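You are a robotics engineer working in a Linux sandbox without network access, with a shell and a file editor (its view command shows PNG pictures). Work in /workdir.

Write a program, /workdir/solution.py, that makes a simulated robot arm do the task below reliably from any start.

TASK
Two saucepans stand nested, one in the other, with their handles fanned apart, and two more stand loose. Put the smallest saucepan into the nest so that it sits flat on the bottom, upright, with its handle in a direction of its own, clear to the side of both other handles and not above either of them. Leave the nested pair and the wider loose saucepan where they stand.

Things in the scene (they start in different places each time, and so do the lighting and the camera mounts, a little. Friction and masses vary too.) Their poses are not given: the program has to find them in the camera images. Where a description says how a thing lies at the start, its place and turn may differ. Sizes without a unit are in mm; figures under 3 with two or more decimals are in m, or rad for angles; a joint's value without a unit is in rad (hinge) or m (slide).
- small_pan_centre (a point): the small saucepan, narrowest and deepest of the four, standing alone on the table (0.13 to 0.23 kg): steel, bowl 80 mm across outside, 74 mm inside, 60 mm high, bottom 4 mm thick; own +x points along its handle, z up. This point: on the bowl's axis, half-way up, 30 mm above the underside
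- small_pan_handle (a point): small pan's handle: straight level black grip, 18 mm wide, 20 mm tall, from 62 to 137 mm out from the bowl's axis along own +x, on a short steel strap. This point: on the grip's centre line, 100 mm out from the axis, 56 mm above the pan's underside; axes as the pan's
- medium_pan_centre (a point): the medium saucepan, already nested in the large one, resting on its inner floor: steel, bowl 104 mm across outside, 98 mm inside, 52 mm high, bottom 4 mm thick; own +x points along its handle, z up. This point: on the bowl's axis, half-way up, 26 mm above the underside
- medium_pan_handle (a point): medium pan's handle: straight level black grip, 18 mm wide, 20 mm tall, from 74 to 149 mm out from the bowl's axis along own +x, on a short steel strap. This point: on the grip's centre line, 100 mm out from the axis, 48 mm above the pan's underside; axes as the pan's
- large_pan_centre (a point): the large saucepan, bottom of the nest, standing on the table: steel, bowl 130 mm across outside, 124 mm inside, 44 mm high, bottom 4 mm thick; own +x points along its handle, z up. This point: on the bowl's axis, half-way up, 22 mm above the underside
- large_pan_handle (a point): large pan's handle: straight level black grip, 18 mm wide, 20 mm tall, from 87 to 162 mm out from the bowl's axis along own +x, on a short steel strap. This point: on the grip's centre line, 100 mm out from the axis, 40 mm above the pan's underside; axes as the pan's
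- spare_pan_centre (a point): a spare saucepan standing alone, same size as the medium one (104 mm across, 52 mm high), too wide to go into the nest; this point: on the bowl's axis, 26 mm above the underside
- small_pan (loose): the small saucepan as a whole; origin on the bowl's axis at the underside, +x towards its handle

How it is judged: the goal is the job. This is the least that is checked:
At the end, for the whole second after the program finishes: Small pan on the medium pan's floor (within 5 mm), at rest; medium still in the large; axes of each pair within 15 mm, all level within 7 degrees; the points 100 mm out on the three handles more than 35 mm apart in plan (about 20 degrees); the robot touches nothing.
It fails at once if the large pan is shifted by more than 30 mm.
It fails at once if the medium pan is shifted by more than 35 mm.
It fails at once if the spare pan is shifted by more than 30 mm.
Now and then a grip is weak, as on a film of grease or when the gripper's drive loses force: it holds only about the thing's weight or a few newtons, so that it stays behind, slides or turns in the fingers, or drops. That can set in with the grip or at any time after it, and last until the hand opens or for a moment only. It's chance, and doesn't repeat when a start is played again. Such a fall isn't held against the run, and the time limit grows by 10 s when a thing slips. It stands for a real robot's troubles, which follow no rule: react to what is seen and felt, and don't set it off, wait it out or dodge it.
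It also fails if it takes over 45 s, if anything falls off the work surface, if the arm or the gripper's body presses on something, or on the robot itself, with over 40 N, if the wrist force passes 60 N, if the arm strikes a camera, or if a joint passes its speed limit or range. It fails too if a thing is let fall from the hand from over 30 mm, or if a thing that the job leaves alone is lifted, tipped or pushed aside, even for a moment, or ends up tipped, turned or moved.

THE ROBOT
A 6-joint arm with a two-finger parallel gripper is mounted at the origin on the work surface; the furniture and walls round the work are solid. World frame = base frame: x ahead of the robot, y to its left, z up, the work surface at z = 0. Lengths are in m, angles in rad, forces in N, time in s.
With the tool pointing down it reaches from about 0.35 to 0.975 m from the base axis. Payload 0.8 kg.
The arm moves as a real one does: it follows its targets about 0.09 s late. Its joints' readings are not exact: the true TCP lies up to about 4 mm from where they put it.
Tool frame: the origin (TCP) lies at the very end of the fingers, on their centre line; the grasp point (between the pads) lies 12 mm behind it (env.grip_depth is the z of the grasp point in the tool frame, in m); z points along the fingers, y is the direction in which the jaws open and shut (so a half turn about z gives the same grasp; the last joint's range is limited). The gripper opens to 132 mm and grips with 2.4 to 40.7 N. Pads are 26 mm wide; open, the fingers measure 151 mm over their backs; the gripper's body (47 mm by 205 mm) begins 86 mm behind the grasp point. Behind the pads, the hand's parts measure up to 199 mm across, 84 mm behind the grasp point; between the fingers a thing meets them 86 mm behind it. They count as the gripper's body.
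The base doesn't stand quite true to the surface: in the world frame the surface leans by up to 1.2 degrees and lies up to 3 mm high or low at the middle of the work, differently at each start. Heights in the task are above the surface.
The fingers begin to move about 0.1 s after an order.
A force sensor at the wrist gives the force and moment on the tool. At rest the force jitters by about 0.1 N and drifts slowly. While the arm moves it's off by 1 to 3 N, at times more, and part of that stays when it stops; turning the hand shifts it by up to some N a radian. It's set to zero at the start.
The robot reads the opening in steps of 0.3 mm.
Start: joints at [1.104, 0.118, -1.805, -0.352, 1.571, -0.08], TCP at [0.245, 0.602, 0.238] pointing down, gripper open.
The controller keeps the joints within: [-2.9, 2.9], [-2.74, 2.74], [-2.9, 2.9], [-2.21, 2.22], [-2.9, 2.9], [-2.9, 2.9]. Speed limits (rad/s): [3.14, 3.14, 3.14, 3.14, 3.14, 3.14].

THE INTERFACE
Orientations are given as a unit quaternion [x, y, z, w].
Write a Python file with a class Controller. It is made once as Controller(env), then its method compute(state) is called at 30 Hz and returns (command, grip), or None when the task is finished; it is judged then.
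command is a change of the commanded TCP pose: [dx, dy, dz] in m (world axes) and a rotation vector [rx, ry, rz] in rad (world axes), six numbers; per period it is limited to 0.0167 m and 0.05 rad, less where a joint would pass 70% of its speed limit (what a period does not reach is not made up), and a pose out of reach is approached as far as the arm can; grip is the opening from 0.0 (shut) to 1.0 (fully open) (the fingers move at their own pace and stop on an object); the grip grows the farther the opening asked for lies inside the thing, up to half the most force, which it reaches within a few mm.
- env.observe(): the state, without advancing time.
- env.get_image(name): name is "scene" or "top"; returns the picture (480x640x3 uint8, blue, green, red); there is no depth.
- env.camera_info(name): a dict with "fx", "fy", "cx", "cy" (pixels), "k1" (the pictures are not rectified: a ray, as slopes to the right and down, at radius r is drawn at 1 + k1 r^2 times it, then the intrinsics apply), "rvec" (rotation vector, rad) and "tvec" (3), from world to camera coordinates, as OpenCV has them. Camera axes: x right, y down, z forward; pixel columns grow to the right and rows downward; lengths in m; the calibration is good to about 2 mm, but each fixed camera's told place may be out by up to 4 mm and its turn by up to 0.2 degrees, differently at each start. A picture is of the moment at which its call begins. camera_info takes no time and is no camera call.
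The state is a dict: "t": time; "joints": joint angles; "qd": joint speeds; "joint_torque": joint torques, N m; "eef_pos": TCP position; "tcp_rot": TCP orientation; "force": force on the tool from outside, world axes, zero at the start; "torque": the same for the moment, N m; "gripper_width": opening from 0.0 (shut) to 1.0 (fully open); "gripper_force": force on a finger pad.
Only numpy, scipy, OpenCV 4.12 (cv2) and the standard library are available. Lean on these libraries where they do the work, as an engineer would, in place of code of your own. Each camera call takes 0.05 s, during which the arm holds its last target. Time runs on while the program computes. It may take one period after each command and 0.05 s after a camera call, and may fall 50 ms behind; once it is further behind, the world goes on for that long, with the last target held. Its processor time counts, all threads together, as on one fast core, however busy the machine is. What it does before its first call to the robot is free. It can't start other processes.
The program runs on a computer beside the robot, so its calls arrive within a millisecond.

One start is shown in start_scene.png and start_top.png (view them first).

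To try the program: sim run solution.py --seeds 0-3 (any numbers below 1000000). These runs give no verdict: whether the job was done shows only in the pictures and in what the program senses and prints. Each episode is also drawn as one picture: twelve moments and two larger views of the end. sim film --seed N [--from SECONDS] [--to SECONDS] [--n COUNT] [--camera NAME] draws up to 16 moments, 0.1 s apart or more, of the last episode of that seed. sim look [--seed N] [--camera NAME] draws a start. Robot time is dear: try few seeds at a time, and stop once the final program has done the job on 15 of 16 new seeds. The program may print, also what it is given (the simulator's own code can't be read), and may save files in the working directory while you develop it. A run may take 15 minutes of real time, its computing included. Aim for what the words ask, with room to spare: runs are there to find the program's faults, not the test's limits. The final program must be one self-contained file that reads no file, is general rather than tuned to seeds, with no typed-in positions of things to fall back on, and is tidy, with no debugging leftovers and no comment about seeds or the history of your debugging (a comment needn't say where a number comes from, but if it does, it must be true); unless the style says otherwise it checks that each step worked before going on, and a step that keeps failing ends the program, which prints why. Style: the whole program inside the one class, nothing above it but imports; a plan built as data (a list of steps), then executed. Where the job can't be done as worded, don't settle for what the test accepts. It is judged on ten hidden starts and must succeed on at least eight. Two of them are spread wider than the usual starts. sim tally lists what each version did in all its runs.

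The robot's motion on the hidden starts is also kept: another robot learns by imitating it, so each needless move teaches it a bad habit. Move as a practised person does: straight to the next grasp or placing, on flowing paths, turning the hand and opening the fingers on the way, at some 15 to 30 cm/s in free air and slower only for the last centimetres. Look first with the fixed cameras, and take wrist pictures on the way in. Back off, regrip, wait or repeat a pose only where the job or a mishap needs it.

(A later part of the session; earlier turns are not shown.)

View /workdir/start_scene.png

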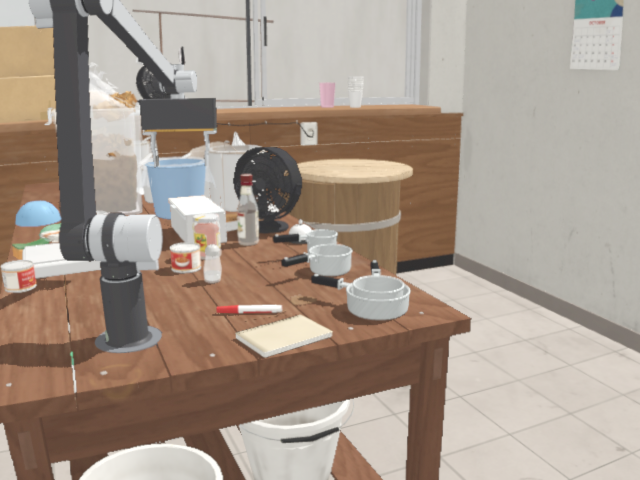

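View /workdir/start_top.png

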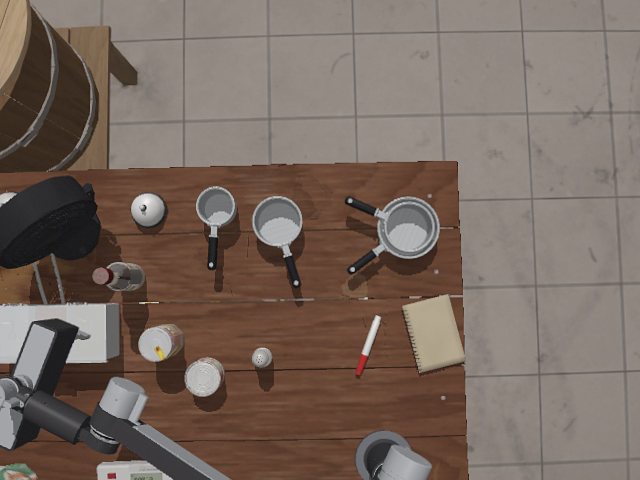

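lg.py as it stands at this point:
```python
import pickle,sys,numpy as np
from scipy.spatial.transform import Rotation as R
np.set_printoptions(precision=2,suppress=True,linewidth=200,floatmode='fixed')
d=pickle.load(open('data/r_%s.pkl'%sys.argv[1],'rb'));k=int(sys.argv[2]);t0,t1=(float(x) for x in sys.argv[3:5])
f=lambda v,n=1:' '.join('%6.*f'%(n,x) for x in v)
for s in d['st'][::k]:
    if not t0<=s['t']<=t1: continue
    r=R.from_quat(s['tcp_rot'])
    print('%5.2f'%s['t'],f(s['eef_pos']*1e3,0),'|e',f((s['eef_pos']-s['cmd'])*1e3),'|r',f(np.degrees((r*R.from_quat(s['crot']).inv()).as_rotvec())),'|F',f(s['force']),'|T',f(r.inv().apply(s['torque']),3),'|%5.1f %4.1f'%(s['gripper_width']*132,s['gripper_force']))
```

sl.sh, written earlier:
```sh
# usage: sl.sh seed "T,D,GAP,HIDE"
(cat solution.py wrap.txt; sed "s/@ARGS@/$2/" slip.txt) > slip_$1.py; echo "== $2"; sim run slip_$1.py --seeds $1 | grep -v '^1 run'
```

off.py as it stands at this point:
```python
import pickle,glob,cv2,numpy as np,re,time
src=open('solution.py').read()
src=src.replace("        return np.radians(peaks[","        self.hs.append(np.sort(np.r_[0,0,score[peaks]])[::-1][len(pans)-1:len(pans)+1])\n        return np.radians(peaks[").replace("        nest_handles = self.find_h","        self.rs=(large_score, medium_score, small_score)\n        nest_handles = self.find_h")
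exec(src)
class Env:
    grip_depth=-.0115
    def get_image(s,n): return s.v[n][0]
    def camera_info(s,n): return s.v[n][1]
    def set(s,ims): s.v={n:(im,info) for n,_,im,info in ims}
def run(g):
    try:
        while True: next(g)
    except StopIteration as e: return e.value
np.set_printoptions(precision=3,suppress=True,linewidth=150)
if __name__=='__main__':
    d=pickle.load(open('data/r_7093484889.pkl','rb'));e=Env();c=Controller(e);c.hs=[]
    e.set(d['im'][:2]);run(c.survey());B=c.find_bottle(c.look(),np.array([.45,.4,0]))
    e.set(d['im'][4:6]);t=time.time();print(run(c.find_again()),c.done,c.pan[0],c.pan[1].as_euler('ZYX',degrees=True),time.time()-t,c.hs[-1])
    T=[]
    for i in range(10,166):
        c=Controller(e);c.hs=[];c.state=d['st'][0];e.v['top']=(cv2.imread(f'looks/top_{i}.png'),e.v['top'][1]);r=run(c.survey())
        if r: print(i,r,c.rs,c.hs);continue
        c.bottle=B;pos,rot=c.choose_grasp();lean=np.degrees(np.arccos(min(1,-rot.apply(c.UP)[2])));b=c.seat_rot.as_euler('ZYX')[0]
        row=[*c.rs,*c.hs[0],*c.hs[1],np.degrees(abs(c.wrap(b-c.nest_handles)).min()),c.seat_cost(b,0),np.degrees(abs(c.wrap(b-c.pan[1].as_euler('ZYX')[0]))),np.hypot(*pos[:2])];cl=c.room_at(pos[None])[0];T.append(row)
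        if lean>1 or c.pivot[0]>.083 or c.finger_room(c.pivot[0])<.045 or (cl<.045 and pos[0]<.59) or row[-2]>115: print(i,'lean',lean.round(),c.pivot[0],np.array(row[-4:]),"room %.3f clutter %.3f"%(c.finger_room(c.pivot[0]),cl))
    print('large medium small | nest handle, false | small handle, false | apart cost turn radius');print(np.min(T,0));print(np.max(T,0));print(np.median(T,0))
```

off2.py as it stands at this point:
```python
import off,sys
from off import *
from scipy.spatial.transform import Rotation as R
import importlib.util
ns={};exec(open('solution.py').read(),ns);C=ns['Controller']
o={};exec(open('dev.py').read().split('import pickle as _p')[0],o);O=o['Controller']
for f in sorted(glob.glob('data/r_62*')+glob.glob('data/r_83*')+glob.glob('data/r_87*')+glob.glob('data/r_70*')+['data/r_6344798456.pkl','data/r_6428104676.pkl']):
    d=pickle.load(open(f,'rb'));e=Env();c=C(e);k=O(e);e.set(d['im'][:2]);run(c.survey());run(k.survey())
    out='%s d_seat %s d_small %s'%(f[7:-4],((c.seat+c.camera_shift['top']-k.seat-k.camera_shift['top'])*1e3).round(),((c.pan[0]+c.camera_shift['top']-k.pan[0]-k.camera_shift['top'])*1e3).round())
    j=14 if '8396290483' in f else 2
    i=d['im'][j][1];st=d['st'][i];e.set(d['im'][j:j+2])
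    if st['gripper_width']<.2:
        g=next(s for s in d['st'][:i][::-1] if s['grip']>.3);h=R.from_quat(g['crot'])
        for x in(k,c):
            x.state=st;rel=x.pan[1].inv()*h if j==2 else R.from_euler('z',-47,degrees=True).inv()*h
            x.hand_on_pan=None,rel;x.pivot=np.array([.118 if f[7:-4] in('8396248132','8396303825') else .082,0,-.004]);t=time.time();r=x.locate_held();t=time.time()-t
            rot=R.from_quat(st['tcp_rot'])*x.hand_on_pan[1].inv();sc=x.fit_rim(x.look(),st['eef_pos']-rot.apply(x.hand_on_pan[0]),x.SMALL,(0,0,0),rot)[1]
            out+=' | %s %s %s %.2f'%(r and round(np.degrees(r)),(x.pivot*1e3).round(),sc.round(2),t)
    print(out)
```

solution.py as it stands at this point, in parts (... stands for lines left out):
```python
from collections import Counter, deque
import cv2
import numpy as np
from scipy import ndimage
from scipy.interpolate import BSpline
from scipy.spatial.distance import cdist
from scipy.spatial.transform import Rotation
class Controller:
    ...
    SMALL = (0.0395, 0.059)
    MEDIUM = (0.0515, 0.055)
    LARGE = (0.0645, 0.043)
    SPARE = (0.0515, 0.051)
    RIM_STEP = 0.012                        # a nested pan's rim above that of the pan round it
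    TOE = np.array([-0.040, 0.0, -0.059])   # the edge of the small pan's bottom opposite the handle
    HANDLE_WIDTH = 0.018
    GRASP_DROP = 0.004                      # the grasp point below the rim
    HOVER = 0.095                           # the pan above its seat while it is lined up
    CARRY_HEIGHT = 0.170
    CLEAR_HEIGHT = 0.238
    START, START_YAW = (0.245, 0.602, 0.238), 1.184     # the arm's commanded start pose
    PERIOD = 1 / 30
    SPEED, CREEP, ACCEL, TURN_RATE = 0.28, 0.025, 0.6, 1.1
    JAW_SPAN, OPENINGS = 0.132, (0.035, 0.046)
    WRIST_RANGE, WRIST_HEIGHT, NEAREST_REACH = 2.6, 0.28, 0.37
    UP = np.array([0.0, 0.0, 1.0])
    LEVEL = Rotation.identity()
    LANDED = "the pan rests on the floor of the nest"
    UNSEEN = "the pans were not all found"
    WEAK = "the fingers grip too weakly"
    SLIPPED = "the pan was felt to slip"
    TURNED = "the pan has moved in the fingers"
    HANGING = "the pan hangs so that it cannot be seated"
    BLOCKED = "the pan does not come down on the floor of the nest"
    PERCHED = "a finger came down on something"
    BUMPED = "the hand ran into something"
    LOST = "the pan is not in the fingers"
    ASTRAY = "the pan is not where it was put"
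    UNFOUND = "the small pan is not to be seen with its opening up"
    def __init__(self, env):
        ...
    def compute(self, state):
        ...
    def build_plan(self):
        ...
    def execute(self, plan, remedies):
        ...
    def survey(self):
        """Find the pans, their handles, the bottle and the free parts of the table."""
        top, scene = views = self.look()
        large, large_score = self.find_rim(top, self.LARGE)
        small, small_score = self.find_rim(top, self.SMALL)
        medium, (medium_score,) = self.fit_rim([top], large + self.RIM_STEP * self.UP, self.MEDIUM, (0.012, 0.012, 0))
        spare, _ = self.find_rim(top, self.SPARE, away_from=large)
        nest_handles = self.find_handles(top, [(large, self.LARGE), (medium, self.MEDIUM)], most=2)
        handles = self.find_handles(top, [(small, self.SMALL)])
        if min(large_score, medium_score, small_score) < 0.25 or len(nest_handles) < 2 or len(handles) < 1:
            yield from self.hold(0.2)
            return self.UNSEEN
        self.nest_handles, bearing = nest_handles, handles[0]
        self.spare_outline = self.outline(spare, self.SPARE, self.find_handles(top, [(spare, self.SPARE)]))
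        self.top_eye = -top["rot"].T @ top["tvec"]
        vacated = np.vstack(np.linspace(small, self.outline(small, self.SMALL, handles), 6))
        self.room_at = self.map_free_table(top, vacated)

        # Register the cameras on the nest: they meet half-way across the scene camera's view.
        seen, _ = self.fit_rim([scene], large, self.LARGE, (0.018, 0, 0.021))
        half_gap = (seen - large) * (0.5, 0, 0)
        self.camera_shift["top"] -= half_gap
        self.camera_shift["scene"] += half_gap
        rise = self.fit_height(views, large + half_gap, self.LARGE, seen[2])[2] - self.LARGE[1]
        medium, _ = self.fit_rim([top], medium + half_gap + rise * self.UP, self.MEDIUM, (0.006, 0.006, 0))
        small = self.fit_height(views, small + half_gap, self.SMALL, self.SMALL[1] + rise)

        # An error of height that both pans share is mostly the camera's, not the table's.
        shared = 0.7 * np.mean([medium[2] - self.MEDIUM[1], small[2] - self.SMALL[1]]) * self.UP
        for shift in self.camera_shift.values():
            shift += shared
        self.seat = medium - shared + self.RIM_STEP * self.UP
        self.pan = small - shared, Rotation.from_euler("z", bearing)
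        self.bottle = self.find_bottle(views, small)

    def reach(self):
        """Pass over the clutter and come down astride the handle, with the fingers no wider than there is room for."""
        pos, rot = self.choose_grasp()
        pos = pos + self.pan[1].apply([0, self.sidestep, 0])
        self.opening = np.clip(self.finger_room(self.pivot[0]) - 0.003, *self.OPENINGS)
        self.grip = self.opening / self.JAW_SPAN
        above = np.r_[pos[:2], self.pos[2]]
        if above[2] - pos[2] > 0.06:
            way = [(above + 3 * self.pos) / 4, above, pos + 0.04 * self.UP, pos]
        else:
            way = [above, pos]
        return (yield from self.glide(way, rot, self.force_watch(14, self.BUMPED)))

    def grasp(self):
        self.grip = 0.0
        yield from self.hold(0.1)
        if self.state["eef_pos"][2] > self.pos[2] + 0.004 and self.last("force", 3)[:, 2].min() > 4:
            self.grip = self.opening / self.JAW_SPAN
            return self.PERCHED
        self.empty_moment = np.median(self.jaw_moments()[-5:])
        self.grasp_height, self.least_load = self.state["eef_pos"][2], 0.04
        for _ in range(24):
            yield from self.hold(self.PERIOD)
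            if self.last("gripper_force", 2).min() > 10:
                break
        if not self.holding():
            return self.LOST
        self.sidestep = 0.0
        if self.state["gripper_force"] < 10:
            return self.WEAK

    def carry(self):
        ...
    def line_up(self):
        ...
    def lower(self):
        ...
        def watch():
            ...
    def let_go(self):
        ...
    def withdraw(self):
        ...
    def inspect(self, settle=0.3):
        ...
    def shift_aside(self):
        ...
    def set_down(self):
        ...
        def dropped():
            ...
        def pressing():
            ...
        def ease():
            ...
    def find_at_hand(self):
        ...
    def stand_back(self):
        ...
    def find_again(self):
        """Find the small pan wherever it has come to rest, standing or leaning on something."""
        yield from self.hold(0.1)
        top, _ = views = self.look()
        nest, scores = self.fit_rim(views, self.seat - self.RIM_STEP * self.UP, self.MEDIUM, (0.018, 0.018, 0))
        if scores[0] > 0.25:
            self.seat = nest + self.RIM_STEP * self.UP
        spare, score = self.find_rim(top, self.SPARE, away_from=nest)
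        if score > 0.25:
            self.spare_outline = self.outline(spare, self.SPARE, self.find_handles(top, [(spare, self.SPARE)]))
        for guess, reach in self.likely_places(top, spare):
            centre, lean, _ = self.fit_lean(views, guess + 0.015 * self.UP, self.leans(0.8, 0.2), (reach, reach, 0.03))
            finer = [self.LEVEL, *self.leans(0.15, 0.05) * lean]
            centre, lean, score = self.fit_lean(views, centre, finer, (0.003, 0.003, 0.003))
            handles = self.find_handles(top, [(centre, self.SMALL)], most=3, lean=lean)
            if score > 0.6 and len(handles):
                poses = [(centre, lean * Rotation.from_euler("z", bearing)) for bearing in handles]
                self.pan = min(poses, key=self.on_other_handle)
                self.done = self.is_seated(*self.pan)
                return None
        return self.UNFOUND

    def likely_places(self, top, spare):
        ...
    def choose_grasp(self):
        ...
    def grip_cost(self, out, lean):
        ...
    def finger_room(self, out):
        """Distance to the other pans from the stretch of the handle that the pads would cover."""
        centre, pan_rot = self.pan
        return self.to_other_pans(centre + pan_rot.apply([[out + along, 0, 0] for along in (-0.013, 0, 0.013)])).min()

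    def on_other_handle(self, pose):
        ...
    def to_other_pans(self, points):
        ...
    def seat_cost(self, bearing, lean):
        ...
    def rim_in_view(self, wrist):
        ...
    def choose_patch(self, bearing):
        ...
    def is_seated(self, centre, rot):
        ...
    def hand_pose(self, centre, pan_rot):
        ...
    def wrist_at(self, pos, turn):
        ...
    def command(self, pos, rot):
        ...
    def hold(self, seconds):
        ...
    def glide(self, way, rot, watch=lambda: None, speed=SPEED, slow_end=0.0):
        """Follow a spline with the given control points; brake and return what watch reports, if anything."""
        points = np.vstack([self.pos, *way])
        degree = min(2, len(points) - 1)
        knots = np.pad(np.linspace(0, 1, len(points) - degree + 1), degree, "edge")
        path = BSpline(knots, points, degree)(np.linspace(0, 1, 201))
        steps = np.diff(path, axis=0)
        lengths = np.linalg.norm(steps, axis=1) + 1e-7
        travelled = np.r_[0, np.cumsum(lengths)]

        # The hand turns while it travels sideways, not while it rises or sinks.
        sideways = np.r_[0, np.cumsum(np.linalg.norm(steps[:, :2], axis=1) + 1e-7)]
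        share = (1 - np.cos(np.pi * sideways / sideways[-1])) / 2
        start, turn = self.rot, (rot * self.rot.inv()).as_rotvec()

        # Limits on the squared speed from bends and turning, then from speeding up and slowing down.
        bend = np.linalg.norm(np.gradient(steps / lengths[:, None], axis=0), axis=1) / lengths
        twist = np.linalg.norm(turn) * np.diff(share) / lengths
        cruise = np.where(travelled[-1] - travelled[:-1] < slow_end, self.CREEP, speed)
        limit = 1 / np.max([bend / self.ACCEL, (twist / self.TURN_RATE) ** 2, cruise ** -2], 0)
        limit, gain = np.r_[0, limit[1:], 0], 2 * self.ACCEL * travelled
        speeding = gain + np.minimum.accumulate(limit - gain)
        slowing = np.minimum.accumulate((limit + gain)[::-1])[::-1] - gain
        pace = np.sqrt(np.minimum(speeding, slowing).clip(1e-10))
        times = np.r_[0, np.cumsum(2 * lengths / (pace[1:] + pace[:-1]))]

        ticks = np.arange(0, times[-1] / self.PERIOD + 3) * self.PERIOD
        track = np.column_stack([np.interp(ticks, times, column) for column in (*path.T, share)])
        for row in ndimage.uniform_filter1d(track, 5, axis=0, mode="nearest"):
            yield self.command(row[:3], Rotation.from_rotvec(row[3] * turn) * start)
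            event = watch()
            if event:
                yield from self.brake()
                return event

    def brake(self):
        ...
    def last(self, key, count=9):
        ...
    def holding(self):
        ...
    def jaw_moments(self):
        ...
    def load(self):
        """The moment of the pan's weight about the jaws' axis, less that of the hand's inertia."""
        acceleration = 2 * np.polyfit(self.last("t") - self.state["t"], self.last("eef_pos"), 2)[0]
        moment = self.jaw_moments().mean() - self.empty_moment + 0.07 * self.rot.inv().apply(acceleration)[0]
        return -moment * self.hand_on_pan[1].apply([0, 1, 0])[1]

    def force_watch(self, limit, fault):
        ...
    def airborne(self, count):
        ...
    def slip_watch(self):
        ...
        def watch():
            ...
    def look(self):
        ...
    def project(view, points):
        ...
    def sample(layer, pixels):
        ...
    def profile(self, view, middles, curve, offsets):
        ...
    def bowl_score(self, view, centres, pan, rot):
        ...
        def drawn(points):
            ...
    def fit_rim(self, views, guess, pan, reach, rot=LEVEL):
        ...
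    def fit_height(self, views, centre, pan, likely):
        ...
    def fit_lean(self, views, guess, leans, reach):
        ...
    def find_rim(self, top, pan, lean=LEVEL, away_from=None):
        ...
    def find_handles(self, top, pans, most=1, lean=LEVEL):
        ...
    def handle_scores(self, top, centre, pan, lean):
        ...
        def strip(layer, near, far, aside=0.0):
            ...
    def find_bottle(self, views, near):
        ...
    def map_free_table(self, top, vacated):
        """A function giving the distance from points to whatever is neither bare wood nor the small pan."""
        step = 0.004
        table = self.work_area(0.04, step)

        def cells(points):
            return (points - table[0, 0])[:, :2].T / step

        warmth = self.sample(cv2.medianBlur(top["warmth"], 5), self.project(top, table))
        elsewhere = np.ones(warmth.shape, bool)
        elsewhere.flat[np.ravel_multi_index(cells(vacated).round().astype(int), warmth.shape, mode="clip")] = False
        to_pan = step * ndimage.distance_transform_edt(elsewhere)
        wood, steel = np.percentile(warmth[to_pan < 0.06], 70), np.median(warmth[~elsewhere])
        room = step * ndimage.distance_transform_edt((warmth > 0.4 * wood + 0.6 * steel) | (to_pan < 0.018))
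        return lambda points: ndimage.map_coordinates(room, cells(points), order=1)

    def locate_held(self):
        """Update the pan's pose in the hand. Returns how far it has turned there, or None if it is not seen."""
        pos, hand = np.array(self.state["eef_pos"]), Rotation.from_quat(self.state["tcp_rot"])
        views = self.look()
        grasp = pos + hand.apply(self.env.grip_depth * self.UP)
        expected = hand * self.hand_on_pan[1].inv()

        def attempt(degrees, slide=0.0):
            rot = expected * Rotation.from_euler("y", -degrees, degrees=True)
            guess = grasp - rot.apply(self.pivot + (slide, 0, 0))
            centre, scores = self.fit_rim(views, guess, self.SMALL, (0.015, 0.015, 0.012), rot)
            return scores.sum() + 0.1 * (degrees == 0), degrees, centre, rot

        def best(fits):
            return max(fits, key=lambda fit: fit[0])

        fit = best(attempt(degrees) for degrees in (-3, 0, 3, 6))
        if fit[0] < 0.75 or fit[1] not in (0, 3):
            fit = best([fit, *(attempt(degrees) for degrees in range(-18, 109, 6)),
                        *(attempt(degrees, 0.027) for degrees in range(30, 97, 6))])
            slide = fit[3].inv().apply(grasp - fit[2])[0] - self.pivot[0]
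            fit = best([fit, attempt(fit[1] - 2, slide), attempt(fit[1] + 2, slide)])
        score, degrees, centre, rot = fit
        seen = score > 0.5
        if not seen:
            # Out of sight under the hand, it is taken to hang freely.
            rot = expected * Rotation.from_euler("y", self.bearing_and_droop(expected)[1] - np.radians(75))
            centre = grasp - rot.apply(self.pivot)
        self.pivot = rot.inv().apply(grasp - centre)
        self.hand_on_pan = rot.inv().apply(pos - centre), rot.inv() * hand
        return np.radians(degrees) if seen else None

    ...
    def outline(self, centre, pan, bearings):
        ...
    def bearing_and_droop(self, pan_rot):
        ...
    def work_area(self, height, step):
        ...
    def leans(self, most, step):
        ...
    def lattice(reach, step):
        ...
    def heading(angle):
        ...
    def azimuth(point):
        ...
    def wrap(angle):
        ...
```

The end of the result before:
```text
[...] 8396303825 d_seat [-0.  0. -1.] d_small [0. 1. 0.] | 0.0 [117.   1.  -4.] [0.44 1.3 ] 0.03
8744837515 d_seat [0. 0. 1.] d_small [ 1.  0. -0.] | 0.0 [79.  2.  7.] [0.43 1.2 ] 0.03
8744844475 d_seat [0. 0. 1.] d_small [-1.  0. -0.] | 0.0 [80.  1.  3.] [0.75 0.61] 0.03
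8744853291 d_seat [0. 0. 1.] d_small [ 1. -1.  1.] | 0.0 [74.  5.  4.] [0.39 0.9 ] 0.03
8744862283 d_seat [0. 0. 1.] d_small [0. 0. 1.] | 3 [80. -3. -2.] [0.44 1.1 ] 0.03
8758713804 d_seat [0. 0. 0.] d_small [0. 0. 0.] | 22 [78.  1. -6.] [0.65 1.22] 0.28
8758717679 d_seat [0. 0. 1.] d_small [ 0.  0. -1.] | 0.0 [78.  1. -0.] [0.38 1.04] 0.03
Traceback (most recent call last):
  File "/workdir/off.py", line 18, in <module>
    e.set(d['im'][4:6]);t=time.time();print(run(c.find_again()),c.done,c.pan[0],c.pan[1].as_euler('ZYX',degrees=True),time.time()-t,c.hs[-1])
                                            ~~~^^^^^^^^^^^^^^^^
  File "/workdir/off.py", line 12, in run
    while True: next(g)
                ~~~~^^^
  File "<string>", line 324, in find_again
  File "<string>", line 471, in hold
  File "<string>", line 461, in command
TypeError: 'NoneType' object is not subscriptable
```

```bash
cd /workdir; python3 - <<'E'
s=open('solution.py').read()
def rep(a,b,n=1):
    global s
    assert s.count(a)==n,a
    s=s.replace(a,b)
def between(a,b,t):
    global s
    i=s.index(a);j=s.index(b,i);s=s[:i]+t+s[j:]
between('''        yield from self.hold(0.1)
        if self.state["eef_pos"][2] > self.pos''',"        self.empty_moment","        yield from self.hold(0.13)\n")
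rep('''        return (yield from self.glide(way, rot, self.force_watch(14, self.BUMPED)))
''','''        bumped = self.force_watch(12, self.BUMPED)

        def watch():
            upward = self.last("force")[:, 2]
            if self.state["eef_pos"][2] < pos[2] + 0.03 and upward[-2:].min() - np.median(upward[:5]) > 3.5:
                return self.PERCHED
            return bumped()

        return (yield from self.glide(way, rot, watch))
''')
rep("seen = score > 0.5","seen = score > 0.6")
open('solution.py','w').write(s)
E
sed -i "s/e=Env();c=Controller(e);c.hs=\[\]/e=Env();c=Controller(e);c.hs=[];c.state=d['st'][0]/" off.py; python3 off.py;  cat solution.py wrap.txt > dev.py; sim run dev.py --seeds 15,82,86,127
```

```text
None True [ 0.522 -0.05   0.071] [-83.   0.   0.] 0.626439094543457 [0.315 0.19 ]
20 lean 0.0 0.082 [139.      0.      0.      0.706] room 0.187 clutter 0.024
25 lean 14.0 0.082 [76.    0.   80.    0.63] room 0.143 clutter 0.065
50 lean 0.0 0.082 [110.     0.    30.     0.45] room 0.051 clutter 0.020
54 lean 0.0 0.082 [ 72.      0.    120.      0.492] room 0.136 clutter 0.148
60 lean 0.0 0.082 [ 68.      0.04  120.      0.486] room 0.130 clutter 0.130
82 lean 0.0 0.082 [ 70.     0.   145.     0.48] room 0.087 clutter 0.092
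86 lean 0.0 0.082 [68.     0.04  10.     0.581] room 0.034 clutter 0.032
103 lean 0.0 0.082 [ 71.      0.    130.      0.678] room 0.168 clutter 0.033
106 lean 0.0 0.082 [110.      0.    125.      0.637] room 0.081 clutter 0.083
112 lean 0.0 0.082 [72.     0.    10.     0.433] room 0.045 clutter 0.045
124 lean 0.0 0.082 [101.     0.     0.     0.65] room 0.042 clutter 0.042
127 lean 29.0 0.082 [77.     0.    10.     0.588] room 0.218 clutter 0.078
143 lean 0.0 0.082 [123.     0.     0.     0.55] room 0.039 clutter 0.052
153 lean 0.0 0.082 [91.     0.    45.     0.689] room 0.138 clutter 0.043
157 lean 0.0 0.082 [70.     0.    55.     0.697] room 0.099 clutter 0.030
large medium small | nest handle, false | small handle, false | apart cost turn radius
[ 0.502  0.434  0.542  0.275  0.     0.436  0.    50.     0.     0.     0.429]
[  0.925   0.882   0.944   0.785   0.122   0.851   0.14  149.      0.982 145.      0.727]
[ 0.794  0.615  0.721  0.626  0.     0.709  0.    72.     0.    20.     0.57 ]
seed 15: ran (9.11 s, 0.11 s of it while the program computed)
  peaks (forces smoothed over 0.04 s; joint_speed as a share of its limit): {'wrist_N': 3.9, 'joint_speed': 0.54}
  printed:
    /workdir/data/r_8600292623.pkl
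     grasp t=0.0 pan [0.411 0.288 0.063] [57.  0.  0.] seat [ 0.518 -0.075  0.062] 117 others [-23.  49.] out 0.082 lean 0.0 bottle 23
     held t=5.5 3 [ 0.082  0.001 -0.004] load now/min/med [0.134 0.099 0.124]
     seated? t=7.7 [ 4. -3.  1.] [0.358 1.038]
    The small pan stands in the nest.
seed 82: ran (10.47 s, 0.1 s of it while the program computed)
  peaks (forces smoothed over 0.04 s; joint_speed as a share of its limit): {'wrist_N': 3.34, 'joint_speed': 0.5}
  printed:
    /workdir/data/r_8600134462.pkl
     grasp t=0.0 pan [0.396 0.326 0.063] [-91.   0.   0.] seat [ 0.536 -0.09   0.064] 124 others [ -94. -165.] out 0.082 lean 0.0 bottle 49
     held t=6.8 0.0 [ 0.08  -0.005 -0.001] load now/min/med [0.078 0.039 0.094]
     seated? t=9.1 [ 4. -2.  0.] [0.5   0.946]
    The small pan stands in the nest.
seed 86: ran (9.51 s, 0.11 s of it while the program computed)
  peaks (forces smoothed over 0.04 s; joint_speed as a share of its limit): {'wrist_N': 3.79, 'joint_speed': 0.48}
  printed:
    /workdir/data/r_8600136506.pkl
     grasp t=0.0 pan [0.486 0.112 0.061] [-34.   0.   0.] seat [ 0.518 -0.026  0.071] -44 others [ 173. -111.] out 0.082 lean 0.0 bottle 0
     held t=5.8 0.0 [ 0.082  0.003 -0.001] load now/min/med [0.142 0.064 0.112]
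     seated? t=8.1 [ 2.  1. -1.] [0.522 0.399]
    The small pan stands in the nest.
seed 127: ran (10.61 s, 0.11 s of it while the program computed)
  peaks (forces smoothed over 0.04 s; joint_speed as a share of its limit): {'wrist_N': 3.44, 'joint_speed': 0.39}
  printed:
    /workdir/data/r_8600104189.pkl
     grasp t=0.0 pan [0.472 0.419 0.058] [166.   0.   0.] seat [ 0.532 -0.049  0.066] 136 others [-126.  -62.] out 0.118 lean 29.0 bottle 36
    3.7 s, carry: the pan was felt to slip
     held t=4.0 3 [0.118 0.001 0.001] load now/min/med [0.282 0.282 0.282]
     held t=6.8 0.0 [0.117 0.    0.001] load now/min/med [0.272 0.25  0.295]
     seated? t=9.2 [-1. -2.  1.] [0.564 0.878]
    The small pan stands in the nest.
seed 15 drawn, picture: /workdir/pics/film_41_15.png
seed 82 drawn, picture: /workdir/pics/film_41_82.png
seed 86 drawn, picture: /workdir/pics/film_41_86.png
seed 127 drawn, picture: /workdir/pics/film_41_127.png
4 run
```

```bash
cd /workdir; python3 lg.py 8600104189 1 3.1 3.7; echo; python3 lg.py 8600134462 3 2.2 9.2; python3 - <<'E'
import cv2,numpy as np,pickle
a=[cv2.resize(cv2.imread(f'looks/top_{i}.png')[140:390,80:400],None,fx=1.5,fy=1.5) for i in(20,50,103,157)]
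b=[cv2.resize(pickle.load(open('data/r_%s.pkl'%n,'rb'))['im'][-2][2][110:360,220:540],None,fx=1.5,fy=1.5) for n in('8600292623','8600134462','8600136506','8600104189')]
cv2.imwrite('t.png',np.vstack([np.hstack(a),np.hstack(b)]))
E
```

View /workdir/t.png

```text
 3.11    363    446     45 |e    0.3   -0.3    1.5 |r    0.2    0.0   -0.1 |F    0.6   -0.6   -0.9 |T -0.058 -0.276 -0.026 | 27.0  0.0
 3.14    363    446     45 |e    0.1   -0.2    1.4 |r    0.2    0.0   -0.1 |F    0.7   -0.5   -1.0 |T -0.066 -0.271 -0.028 | 20.4  0.0
 3.17    363    446     45 |e    0.1   -0.4    1.3 |r    0.1   -0.0   -0.0 |F    0.7   -0.8   -0.8 |T -0.087 -0.249 -0.035 | 18.0 20.3
 3.21    363    446     45 |e    0.1   -0.3    0.8 |r    0.1   -0.0   -0.0 |F    0.9   -1.1   -1.1 |T -0.017 -0.236 -0.028 | 18.0 20.3
 3.24    363    446     45 |e    0.1   -0.1    0.2 |r    0.2   -0.1   -0.1 |F    0.7   -0.8   -0.6 |T -0.089 -0.246 -0.013 | 18.0 20.3
 3.27    363    446     45 |e    0.1   -0.2   -0.9 |r    0.1   -0.1   -0.1 |F    0.7   -0.7   -0.4 |T -0.022 -0.229 -0.040 | 18.0 20.3
 3.31    363    446     45 |e   -0.0   -0.3   -2.6 |r    0.1   -0.1   -0.1 |F    1.0   -0.6   -0.7 |T  0.020 -0.201 -0.035 | 18.0 20.3
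 3.34    363    446     45 |e   -0.0   -0.2   -4.9 |r    0.0   -0.1   -0.1 |F    1.0   -0.4   -0.6 |T  0.044 -0.172 -0.029 | 18.0 20.3
 3.38    363    446     44 |e   -0.1   -0.3   -8.0 |r   -0.1   -0.0   -0.0 |F    0.6    0.6   -0.2 |T  0.161 -0.119 -0.035 | 18.0 20.3
 3.41    362    445     45 |e   -0.5   -1.0  -11.5 |r   -0.4    0.1    0.2 |F    0.9    0.0   -0.8 |T  0.136 -0.092 -0.032 | 18.0 20.3
 3.44    362    444     45 |e   -1.2   -1.7  -15.4 |r   -0.5    0.3    0.2 |F    0.8   -0.5   -1.6 |T  0.068 -0.182 -0.031 | 18.0 20.3
 3.48    360    444     46 |e   -2.4   -2.1  -19.3 |r   -0.4    0.6   -0.1 |F    0.8   -0.1   -3.2 |T -0.027 -0.343 -0.032 | 18.0 20.3
 3.51    359    444     48 |e   -3.7   -2.4  -23.3 |r   -0.4    0.9   -0.1 |F    0.7   -0.4   -4.2 |T -0.001 -0.461  0.044 | 18.0 20.4
 3.54    360    443     52 |e   -3.3   -3.2  -25.5 |r   -0.9    0.7    0.5 |F    1.7   -1.8   -2.2 |T -0.034 -0.311 -0.040 | 18.0 12.5
 3.58    360    443     57 |e   -2.9   -3.1  -25.4 |r   -0.9    0.6    0.4 |F    1.5    0.6   -1.5 |T -0.066 -0.288 -0.024 | 18.0 11.1
 3.61    359    444     61 |e   -3.9   -2.4  -24.5 |r   -0.4    1.0    0.1 |F    0.2   -1.0   -2.6 |T  0.052 -0.554 -0.018 | 18.0 20.4
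 3.64    358    444     65 |e   -5.2   -2.2  -22.0 |r   -0.5    1.2    0.2 |F   -0.0    0.4   -3.3 |T -0.037 -0.669 -0.035 | 18.0 20.3
 3.67    357    444     69 |e   -5.7   -2.2  -17.4 |r   -0.6    1.1    0.3 |F   -1.0   -1.7   -3.5 |T -0.140 -0.574 -0.028 | 18.0 20.3

 2.20    396    245    165 |e    2.1    0.9   38.1 |r    0.1   -0.9   -0.3 |F   -0.6    0.3   -0.2 |T  0.018 -0.054  0.012 | 46.0  0.0
 2.30    397    245    139 |e    2.5    0.7   39.0 |r    0.2   -0.8   -0.2 |F   -2.8   -0.2   -1.2 |T  0.017 -0.025  0.006 | 46.0  0.0
 2.40    396    245    112 |e    1.6    0.5   33.4 |r    0.3   -0.6   -0.1 |F   -0.8   -0.9   -1.0 |T  0.031 -0.022  0.008 | 46.0  0.0
 2.50    396    244     89 |e    1.6    0.2   26.3 |r    0.2   -0.5   -0.1 |F   -0.5   -0.2    0.3 |T  0.033 -0.024  0.003 | 46.0  0.0
 2.60    396    244     72 |e    2.2   -0.1   19.3 |r    0.2   -0.5   -0.1 |F    0.0    0.1   -0.8 |T  0.009 -0.040  0.011 | 46.0  0.0
 2.70    397    244     61 |e    2.4   -0.1   12.5 |r    0.2   -0.5   -0.1 |F    0.8    0.2   -0.5 |T  0.023 -0.037  0.004 | 46.0  0.0
 2.80    396    244     55 |e    2.2   -0.2    7.4 |r    0.2   -0.5   -0.1 |F   -0.0    0.5   -1.0 |T  0.004 -0.034  0.003 | 46.0  0.0
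 2.90    395    243     52 |e    0.9   -0.7    4.3 |r    0.1   -0.4   -0.1 |F    0.3    0.5   -1.3 |T  0.015 -0.039  0.006 | 46.0  0.0
 3.00    395    243     51 |e    0.5   -0.6    3.0 |r    0.1   -0.3   -0.1 |F   -0.1    0.1   -0.7 |T  0.011 -0.031  0.010 | 39.1  0.0
 3.10    394    243     50 |e    0.4   -0.9    2.0 |r   -0.1   -0.3   -0.1 |F    0.6   -0.6   -0.3 |T -0.013 -0.034  0.008 | 20.4  0.0
 3.20    395    243     49 |e    0.6   -0.6    0.7 |r   -0.1   -0.3    0.1 |F   -0.5   -0.8    1.9 |T  0.091 -0.088 -0.012 | 18.0 20.1
 3.30    395    244     50 |e    0.5   -0.4   -4.3 |r   -0.2   -0.3   -0.1 |F    0.9   -0.9    1.4 |T -0.002 -0.029 -0.001 | 18.0 20.2
 3.40    391    243     50 |e   -2.7   -1.4  -14.8 |r   -0.1    0.4   -0.7 |F    1.1   -0.3   -0.8 |T -0.187  0.063  0.054 | 18.0 20.2
 3.50    387    237     54 |e   -7.3   -7.0  -28.1 |r   -1.3    1.0    0.3 |F    0.1   -0.1   -2.0 |T  0.048 -0.303 -0.023 | 18.0 20.2
 3.60    387    239     68 |e   -6.6   -4.5  -34.6 |r   -1.0    1.3    0.3 |F   -0.6    0.6   -3.4 |T  0.066 -0.095 -0.026 | 18.0 20.2
 3.70    391    243     90 |e   -2.8   -0.9  -31.1 |r   -0.8    0.9   -0.3 |F    0.5    1.6   -1.5 |T -0.046 -0.017  0.048 | 18.0 20.2
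 3.80    392    244    109 |e   -2.4    1.4  -24.8 |r   -1.0    0.7   -0.1 |F   -0.1   -0.0   -5.0 |T -0.050 -0.120  0.042 | 18.0 20.2
 3.90    391    244    123 |e   -6.0    7.3  -21.7 |r   -0.7    0.9    0.5 |F    1.0    0.0   -1.9 |T  0.023 -0.069  0.005 | 18.0 20.2
 4.00    391    239    133 |e   -9.7   14.1  -20.9 |r   -0.7    1.0    2.3 |F    1.1    0.2   -3.5 |T  0.020 -0.080  0.006 | 18.0 20.2
 4.10    396    228    142 |e  -11.3   19.8  -18.1 |r   -0.6    1.1    5.6 |F    0.4    2.0   -1.8 |T  0.061 -0.079  0.014 | 18.0 20.2
 4.20    404    211    151 |e   -8.1   17.9  -12.7 |r   -0.8    0.7    7.4 |F   -0.1    1.5   -1.1 |T -0.035 -0.139  0.004 | 18.0 20.2
 4.30    409    195    155 |e   -7.2   14.0  -10.8 |r   -0.7    0.8    7.5 |F    0.4    0.1   -1.1 |T  0.007 -0.111 -0.002 | 18.0 20.2
 4.40    414    182    157 |e   -6.5   10.8   -9.9 |r   -0.6    0.9    7.2 |F    0.2    1.6   -1.4 |T  0.016 -0.097  0.002 | 18.0 20.2
 4.50    418    171    159 |e   -5.9    8.8   -9.3 |r   -0.7    0.9    6.8 |F    0.3    0.4   -2.7 |T -0.016 -0.113  0.011 | 18.0 20.2
 4.60    420    162    159 |e   -6.3    8.2   -9.6 |r   -0.7    1.0    6.6 |F   -1.2    0.8   -3.0 |T -0.016 -0.135  0.008 | 18.0 20.2
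 4.70    423    154    160 |e   -6.5    8.6   -9.5 |r   -0.6    1.0    6.8 |F   -0.4    1.5   -2.2 |T -0.026 -0.130 -0.006 | 18.0 20.2
 4.80    425    146    159 |e   -7.2    8.8  -10.3 |r   -0.6    1.1    6.9 |F   -0.9    0.1   -2.4 |T  0.003 -0.125 -0.001 | 18.0 20.2
 4.90    428    139    160 |e   -6.6    9.1   -9.4 |r   -0.5    1.0    7.0 |F   -0.0    0.1   -1.9 |T  0.011 -0.101 -0.011 | 18.0 20.2
 5.00    432    132    161 |e   -6.1    9.2   -8.6 |r   -0.5    1.0    7.1 |F    0.6    0.1   -1.0 |T -0.009 -0.102  0.002 | 18.0 20.2
 5.10    434    124    162 |e   -6.4    9.2   -8.3 |r   -0.5    0.9    7.2 |F   -1.1   -1.1   -1.2 |T  0.006 -0.119 -0.005 | 18.0 20.2
 5.20    437    117    162 |e   -6.5    9.1   -7.7 |r   -0.4    0.9    7.3 |F   -0.9    1.1   -2.7 |T -0.010 -0.121  0.000 | 18.0 20.2
 5.30    439    109    163 |e   -6.4    9.3   -6.7 |r   -0.4    0.8    7.4 |F   -0.7    1.6   -2.3 |T -0.023 -0.128 -0.005 | 18.0 20.2
 5.40    442    103    163 |e   -6.6   10.0   -6.5 |r   -0.3    0.8    7.4 |F    0.3    1.5   -1.8 |T -0.021 -0.123 -0.010 | 18.0 20.2
 5.50    444     97    163 |e   -7.2   12.0   -6.7 |r    0.2    0.9    7.5 |F   -0.3   -0.8   -1.6 |T -0.018 -0.110 -0.012 | 18.0 20.2
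 5.60    446     90    163 |e   -7.6   12.9   -6.8 |r    0.2    1.0    8.0 |F   -0.4   -0.4   -1.5 |T -0.038 -0.123 -0.003 | 18.0 20.2
 5.70    450     82    163 |e   -7.5   13.4   -6.7 |r    0.4    1.0    8.0 |F    0.5   -0.1   -0.8 |T  0.010 -0.103 -0.010 | 18.0 20.2
 5.80    453     73    162 |e   -7.3   13.0   -6.4 |r    0.4    0.9    7.6 |F   -1.2   -0.5   -3.2 |T -0.024 -0.096 -0.015 | 18.0 20.2
 5.90    456     65    162 |e   -7.6   14.0   -6.2 |r    0.4    0.9    7.7 |F   -0.7   -0.4   -1.5 |T -0.004 -0.111 -0.018 | 18.0 20.2
 6.00    459     55    161 |e   -7.9   15.4   -5.9 |r    0.5    0.9    7.8 |F    1.7    0.3   -3.6 |T -0.005 -0.113 -0.012 | 18.0 20.2
 6.10    463     45    161 |e   -8.6   17.6   -5.3 |r    0.5    0.9    8.0 |F    0.7    1.3   -3.7 |T -0.011 -0.105 -0.012 | 18.0 20.2
 6.20    468     34    159 |e   -9.8   21.6   -3.9 |r    0.6    0.9    8.0 |F    0.5    0.2   -2.6 |T  0.002 -0.118 -0.017 | 18.0 20.2
 6.30    473     19    157 |e  -10.1   23.4   -1.5 |r    0.5    0.8    6.2 |F    3.6    2.2   -1.6 |T -0.011 -0.121 -0.011 | 18.0 20.2
 6.40    479      2    153 |e   -8.3   18.3    0.7 |r    0.5    0.8    2.8 |F    2.5   -0.4   -1.0 |T -0.027 -0.069 -0.010 | 18.0 20.2
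 6.50    485    -13    148 |e   -4.8    8.4    1.7 |r    0.5    0.7    0.5 |F    1.5    0.8   -1.7 |T -0.029 -0.091 -0.000 | 18.0 20.2
 6.60    488    -27    145 |e   -1.5   -4.8    0.7 |r   -0.6    0.5   -0.5 |F    0.7   -0.2   -2.2 |T -0.045  0.039 -0.010 | 18.0 20.2
 6.70    490    -22    143 |e    0.6    0.0   -0.9 |r    0.5    0.2   -0.4 |F    0.3    0.1   -2.7 |T -0.004 -0.129 -0.003 | 18.0 20.2
 6.80    491    -18    144 |e    1.5    3.8    0.4 |r   -0.0    0.1    0.2 |F    0.1    0.5   -2.0 |T -0.094 -0.056 -0.010 | 18.0 20.2
 7.00    491    -20    144 |e   -0.2    1.2    3.3 |r    0.0    0.0    0.3 |F   -0.7    0.4   -2.4 |T -0.100 -0.102 -0.012 | 18.0 20.3
 7.10    493    -21    144 |e   -0.6   -0.3   11.5 |r   -0.2   -0.3    0.2 |F    0.2    0.4   -2.2 |T -0.093 -0.069 -0.012 | 18.0 20.3
 7.20    497    -20    139 |e    2.6    0.9   20.2 |r    0.1   -0.6    0.7 |F   -0.1    0.8   -3.3 |T  0.032 -0.087 -0.061 | 18.0 20.3
 7.30    498    -21    127 |e    3.8    0.2   23.6 |r   -0.0   -0.8    0.6 |F    1.2   -0.1   -1.0 |T -0.005 -0.040 -0.032 | 18.0 20.3
 7.40    496    -21    111 |e    1.5    0.4   22.0 |r    0.1   -0.5   -0.1 |F   -0.9    1.8   -1.0 |T -0.061 -0.135 -0.017 | 18.0 20.3
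 7.50    497    -21     96 |e    2.2    0.3   22.0 |r    0.0   -0.5   -0.1 |F    1.3    1.3   -1.2 |T -0.022 -0.105 -0.024 | 18.0 20.3
 7.60    497    -21     81 |e    2.5    0.4   18.8 |r    0.1   -0.5   -0.1 |F    0.1   -0.4   -2.4 |T -0.004 -0.110 -0.011 | 18.0 20.3
 7.70    496    -21     69 |e    1.7    0.3   12.0 |r    0.1   -0.4   -0.1 |F    1.1    0.3   -2.4 |T -0.039 -0.114 -0.010 | 18.0 20.3
 7.80    496    -21     61 |e    1.5    0.5    7.7 |r    0.1   -0.4   -0.1 |F    0.2    1.2   -1.8 |T -0.006 -0.118 -0.021 | 18.0 20.3
 7.90    495    -21     57 |e    0.7    0.2    5.9 |r    0.0   -0.3   -0.0 |F   -0.3    0.5   -1.7 |T -0.031 -0.117 -0.014 | 18.0 20.3
 8.00    495    -21     54 |e    0.1   -0.1    5.0 |r    0.0   -0.2   -0.0 |F   -0.4    0.6   -2.1 |T -0.018 -0.117 -0.021 | 18.0 20.3
 8.10    496    -22     52 |e    1.4   -0.8    2.0 |r   -0.2   -0.4    0.0 |F   -1.1    1.6    0.6 |T -0.105 -0.095 -0.014 | 18.0 20.3
 8.20    497    -22     52 |e    2.0   -1.4    1.7 |r   -0.3   -0.5    0.4 |F   -0.7    1.4    2.3 |T -0.085 -0.031 -0.018 | 18.0 20.3
 8.30    494    -22     50 |e   -0.3   -0.9   -0.2 |r   -0.1   -0.0    0.3 |F   -0.0    0.3   -1.5 |T -0.006  0.006 -0.010 | 24.8  0.0
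 8.40    492    -21     48 |e   -2.6    0.1   -4.0 |r    0.0    0.3    0.1 |F   -0.1    0.8   -1.6 |T -0.030 -0.040 -0.004 | 41.5  0.0
 8.50    492    -21     49 |e   -3.0   -0.4  -10.3 |r   -0.1    0.4    0.0 |F    0.5   -0.1    0.4 |T -0.000  0.035 -0.011 | 45.5  0.0
 8.60    489    -20     52 |e   -6.1    0.6  -20.3 |r    0.1    0.9   -0.0 |F   -1.1    0.2   -1.2 |T -0.051 -0.026 -0.014 | 46.0  0.0
 8.70    492    -21     66 |e   -2.6   -0.1  -22.8 |r    0.1    0.6   -0.0 |F   -0.1    2.4    0.4 |T -0.005  0.010 -0.014 | 46.0  0.0
 8.80    494    -21     82 |e   -0.5   -0.1  -19.0 |r    0.1    0.4   -0.0 |F    0.7    2.0   -0.0 |T -0.010  0.007 -0.014 | 46.0  0.0
 8.90    495    -21     96 |e   -0.1   -0.1  -11.8 |r    0.1    0.3   -0.0 |F   -0.7    1.1   -0.8 |T -0.021  0.003 -0.009 | 46.0  0.0
 9.00    494    -21    105 |e   -0.6   -0.2   -5.5 |r    0.0    0.2   -0.0 |F    1.2    0.6   -0.3 |T -0.025  0.004 -0.010 | 46.0  0.0
```

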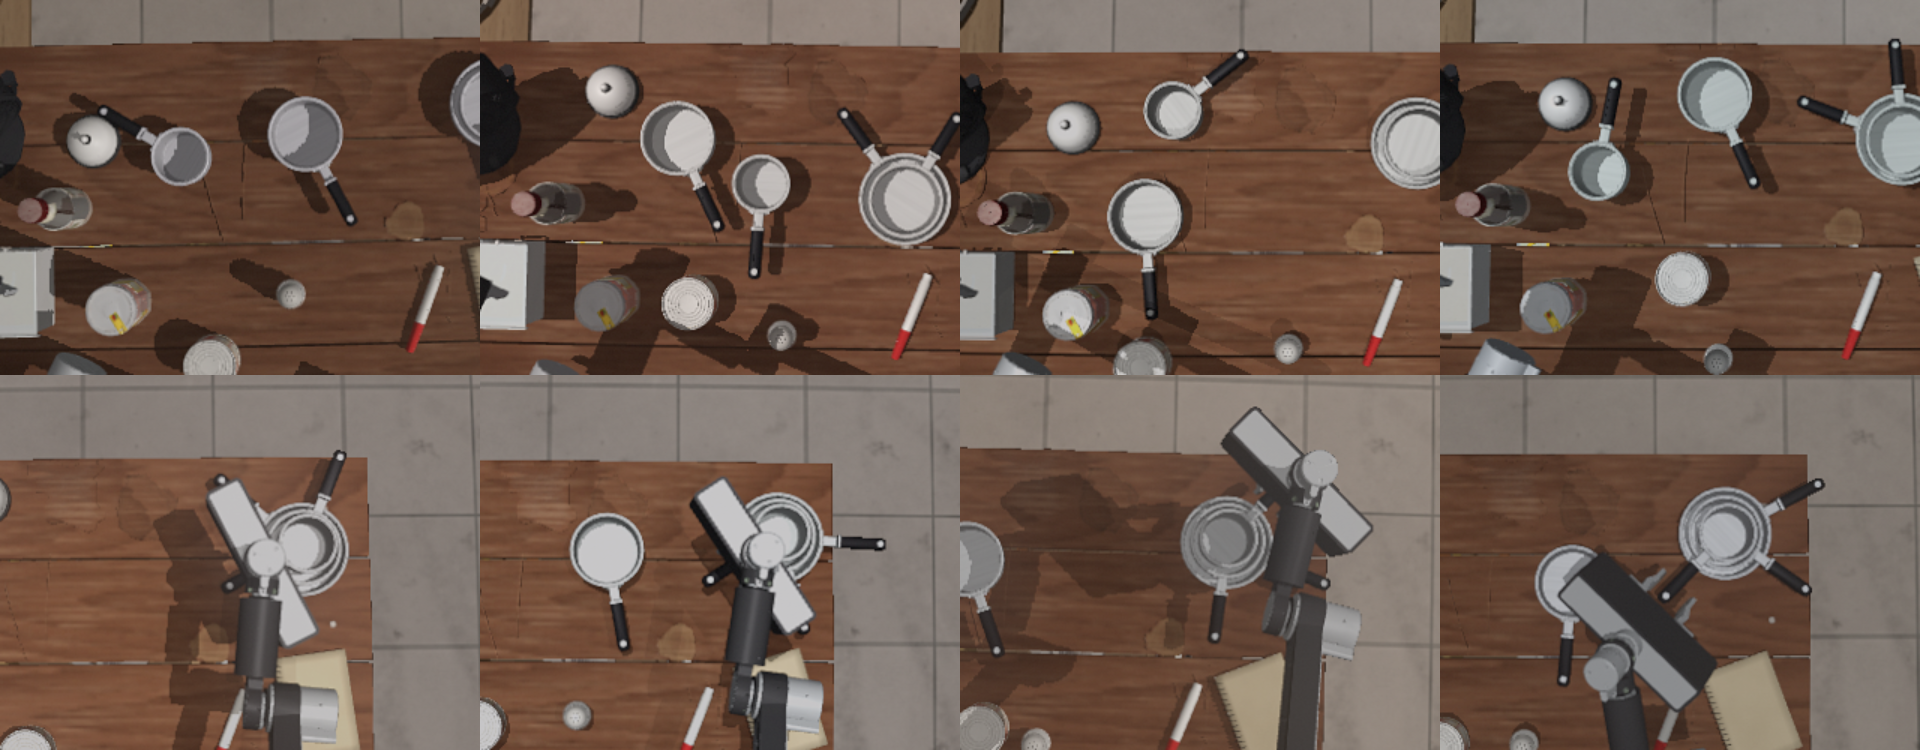

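```bash
cd /workdir; python3 - <<'E'
s=open('solution.py').read()
def rep(a,b,n=1):
    global s
    assert s.count(a)==n,a
    s=s.replace(a,b)
rep("share = (1 - np.cos(np.pi * sideways / sideways[-1])) / 2","share = sideways / sideways[-1]")
rep('self.state["eef_pos"][2], 0.04','self.state["eef_pos"][2], 0.03')
rep("self.room_at = self.map_free_table","self.room_at, self.to_clutter = self.map_free_table")
rep('''"""A function giving the distance from points to whatever is neither bare wood nor the small pan."""''','''"""Two functions of points: the distance to the end of the bare wood, and to things that stand on it.
        The small pan's own place counts as bare."""''')
rep('''        room = step * ndimage.distance_transform_edt((warmth > 0.4 * wood + 0.6 * steel) | (to_pan < 0.018))
        return lambda points: ndimage.map_coordinates(room, cells(points), order=1)
''','''        bare = (warmth > 0.4 * wood + 0.6 * steel) | (to_pan < 0.018)
        return distance_to(~bare), distance_to(ndimage.binary_opening(ndimage.binary_fill_holes(bare) & ~bare, iterations=2))
''')
rep('''        bare = (warmth > 0.4 * wood + 0.6 * steel) | (to_pan < 0.018)
        return distance_to(~bare), distance_to(ndimage.binary_opening(ndimage.binary_fill_holes(bare) & ~bare, iterations=2))
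''','''        bare = (warmth > 0.4 * wood + 0.6 * steel) | (to_pan < 0.018)
        things = ndimage.binary_opening(ndimage.binary_fill_holes(bare) & ~bare, iterations=2)
        return distance_to(~bare), distance_to(things)
''')
rep('''        warmth = self.sample(cv2.medianBlur''','''        def distance_to(mask):
            distances = step * ndimage.distance_transform_edt(~mask)
            return lambda points: ndimage.map_coordinates(distances, cells(points), order=1)

        warmth = self.sample(cv2.medianBlur''')
rep('''        """Distance to the other pans from the stretch''','''        """Distance to other things from the stretch''')
rep('''        return self.to_other_pans(centre + pan_rot.apply([[out + along, 0, 0] for along in (-0.013, 0, 0.013)])).min()
''','''        stretch = centre + pan_rot.apply([[out + along, 0, 0] for along in (-0.013, 0, 0.013)])
        return min(self.to_other_pans(stretch).min(), max(self.to_clutter(stretch).min(), 0.036))
''')
open('solution.py','w').write(s)
E
python3 - <<'E'
from off import *
A=[];B=[]
for f in sorted(glob.glob('data/r_6[2348]*')+glob.glob('data/r_86*')+glob.glob('data/r_70*')):
    d=pickle.load(open(f,'rb'));e=Env();c=Controller(e);c.hs=[];e.set(d['im'][:2]);run(c.survey())
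    for L,ims in((A,d['im'][:2]),(B,d['im'][-2:])):
        e.set(ims);L.append(c.fit_rim(c.look(),c.seat,c.SMALL,(.012,)*3)[1].sum())
print('empty',np.sort(A)[-6:],'final',np.sort(B)[:6])
E
cat > perch.txt <<'E'


_Dev = Controller
class Controller(_Dev):
    def survey(s):
        r = yield from super().survey()
        s.pan = s.pan[0] + s.pan[1].apply([0, .017, 0]), s.pan[1]
        return r
E
cat solution.py wrap.txt perch.txt > perch.py
(sim run perch.py --seeds 44 >o1 & bash sl.sh 37 "1.3,99,17.9,1" >o2 & bash sl.sh 45 "1.55,0.35,19,0" >o3 & wait; bash sl.sh 20 "0,99,17.9,1" > o4 & bash sl.sh 47 "1.8,0.35,19,0" >o5 & bash sl.sh 48 "0.05,99,17.9,0" >o6 & wait); cat o1 o2 o3 o4 o5 o6
```

```text
empty [0.641 0.649 0.664 0.675 0.68  0.757] final [0.557 0.594 0.898 0.92  1.011 1.099]
seed 44: ran (12.1 s, 0.73 s of it while the program computed)
  peaks (forces smoothed over 0.04 s; joint_speed as a share of its limit): {'wrist_N': 4.19, 'joint_speed': 1.0}
  printed:
    /workdir/data/r_8808074236.pkl
     grasp t=0.0 pan [0.468 0.343 0.057] [-41.   0.   0.] seat [ 0.525 -0.053  0.071] -51 others [ 118. -171.] out 0.082 lean 0.0 bottle 53
    4.7 s, carry: the pan was felt to slip
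     held t=5.0 10 [ 0.089  0.001 -0.011] load now/min/med [0.211 0.081 0.128]
     held t=7.4 -5 [ 0.09  -0.002 -0.   ] load now/min/med [0.167 0.081 0.141]
    7.4 s, line_up: the pan has moved in the fingers
     held t=8.4 0.0 [ 0.09  -0.002 -0.   ] load now/min/med [0.124 0.081 0.145]
     seated? t=10.7 [0. 1. 1.] [0.53  0.269]
    The small pan stands in the nest.
seed 44 drawn, picture: /workdir/pics/film_42_44.png
1 run
== 1.3,99,17.9,1
seed 37: ran (16.45 s, 0.45 s of it while the program computed)
  peaks (forces smoothed over 0.04 s; joint_speed as a share of its limit): {'wrist_N': 5.4, 'joint_speed': 0.44}
  printed:
    /workdir/data/r_8808011089.pkl
     grasp t=0.0 pan [0.405 0.427 0.053] [-71.   0.   0.] seat [ 0.546 -0.014  0.07 ] -146 others [  2. -75.] out 0.082 lean 0.0 bottle 27
    4.8 s, carry: the pan was felt to slip
     held t=5.1 56 [ 0.096 -0.003  0.001] load now/min/med [0.036 0.011 0.114]
    5.1 s, inspect: the pan hangs so that it cannot be seated
     patch (array([0.412, 0.07 , 0.   ]), np.float64(0.5235987755982988))
     grasp t=9.9 pan [0.41  0.072 0.061] [-82.   0.   0.] seat [ 0.546 -0.014  0.07 ] -142 others [  2. -75.] out 0.082 lean 0.0 bottle 27
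     held t=12.8 0.0 [ 0.083  0.    -0.003] load now/min/med [0.138 0.105 0.125]
     seated? t=15.1 [2. 1. 0.] [0.666 0.934]
    The small pan stands in the nest.
seed 37 drawn, picture: /workdir/pics/film_44_37.png
== 1.55,0.35,19,0
seed 45: ran (11.78 s, 0.12 s of it while the program computed)
  peaks (forces smoothed over 0.04 s; joint_speed as a share of its limit): {'wrist_N': 4.32, 'joint_speed': 0.42}
  printed:
    /workdir/data/r_8808063845.pkl
     grasp t=0.0 pan [0.523 0.173 0.061] [20.  0.  0.] seat [ 0.468 -0.005  0.069] 90 others [-48.  19.] out 0.082 lean 0.0 bottle 0
    4.0 s, carry: the pan was felt to slip
     held t=4.2 0.0 [ 0.081  0.001 -0.001] load now/min/med [0.008 0.008 0.008]
    4.2 s, inspect: the pan hangs so that it cannot be seated
     grasp t=5.2 pan [0.526 0.172 0.061] [20.  0.  0.] seat [ 0.468 -0.005  0.069] 90 others [-48.  19.] out 0.082 lean 0.0 bottle 0
     held t=8.1 0.0 [ 0.08  -0.005 -0.003] load now/min/med [0.109 0.099 0.109]
     seated? t=10.4 [ 2. -1.  0.] [0.435 0.387]
    The small pan stands in the nest.
seed 45 drawn, picture: /workdir/pics/film_43_45.png
== 0,99,17.9,1
seed 20: ran (15.83 s, 0.5 s of it while the program computed)
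  peaks (forces smoothed over 0.04 s; joint_speed as a share of its limit): {'wrist_N': 2.81, 'joint_speed': 0.38}
  printed:
    /workdir/data/r_8859905991.pkl
     grasp t=0.0 pan [0.477 0.374 0.058] [59.  0.  0.] seat [ 0.545 -0.083  0.071] 59 others [-102. -163.] out 0.082 lean 0.0 bottle 53
    3.6 s, carry: the pan was felt to slip
     held t=3.9 68 [ 0.082  0.001 -0.005] load now/min/med [ 0.    -0.033 -0.024]
    3.9 s, inspect: the pan hangs so that it cannot be seated
     patch (array([0.54 , 0.398, 0.   ]), np.float64(0.0))
     grasp t=8.3 pan [0.535 0.391 0.058] [59.  0.  0.] seat [ 0.545 -0.083  0.071] 59 others [-102. -163.] out 0.082 lean 0.0 bottle 53
     held t=12.1 0.0 [ 0.079  0.001 -0.002] load now/min/med [0.124 0.03  0.089]
     seated? t=14.4 [1. 0. 0.] [0.446 0.632]
    The small pan stands in the nest.
seed 20 drawn, picture: /workdir/pics/film_47_20.png
== 1.8,0.35,19,0
seed 47: ran (10.27 s, 0.68 s of it while the program computed)
  peaks (forces smoothed over 0.04 s; joint_speed as a share of its limit): {'wrist_N': 3.06, 'joint_speed': 0.35}
  printed:
    /workdir/data/r_8860183571.pkl
     grasp t=0.0 pan [0.595 0.223 0.057] [177.   0.   0.] seat [ 0.558 -0.095  0.068] 177 others [31. 93.] out 0.082 lean 0.0 bottle 0
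    5.5 s, carry: the pan was felt to slip
    5.8 s, inspect: the pan is not in the fingers
     seated? t=8.3 [ 4.5  -7.    0.65] [0.401 0.299]
    The small pan stands in the nest.
seed 47 drawn, picture: /workdir/pics/film_46_47.png
== 0.05,99,17.9,0
seed 48: ran (11.77 s, 0.43 s of it while the program computed)
  peaks (forces smoothed over 0.04 s; joint_speed as a share of its limit): {'wrist_N': 3.19, 'joint_speed': 0.35}
  printed:
    /workdir/data/r_8859870318.pkl
     grasp t=0.0 pan [0.399 0.425 0.054] [-147.    0.    0.] seat [0.527 0.056 0.068] -147 others [ 20. -49.] out 0.082 lean 0.0 bottle 20
    3.0 s, carry: the pan was felt to slip
     held t=3.3 4 [ 0.082 -0.002  0.   ] load now/min/med [0.071 0.071 0.071]
    3.3 s, inspect: the pan hangs so that it cannot be seated
     grasp t=4.6 pan [0.394 0.42  0.054] [-147.    0.    0.] seat [0.527 0.056 0.068] -147 others [ 20. -49.] out 0.082 lean 0.0 bottle 20
     held t=8.0 0.0 [ 0.08  -0.003 -0.004] load now/min/med [0.151 0.121 0.147]
     seated? t=10.4 [ 2.  2. -1.] [0.571 0.956]
    The small pan stands in the nest.
seed 48 drawn, picture: /workdir/pics/film_45_48.png
```

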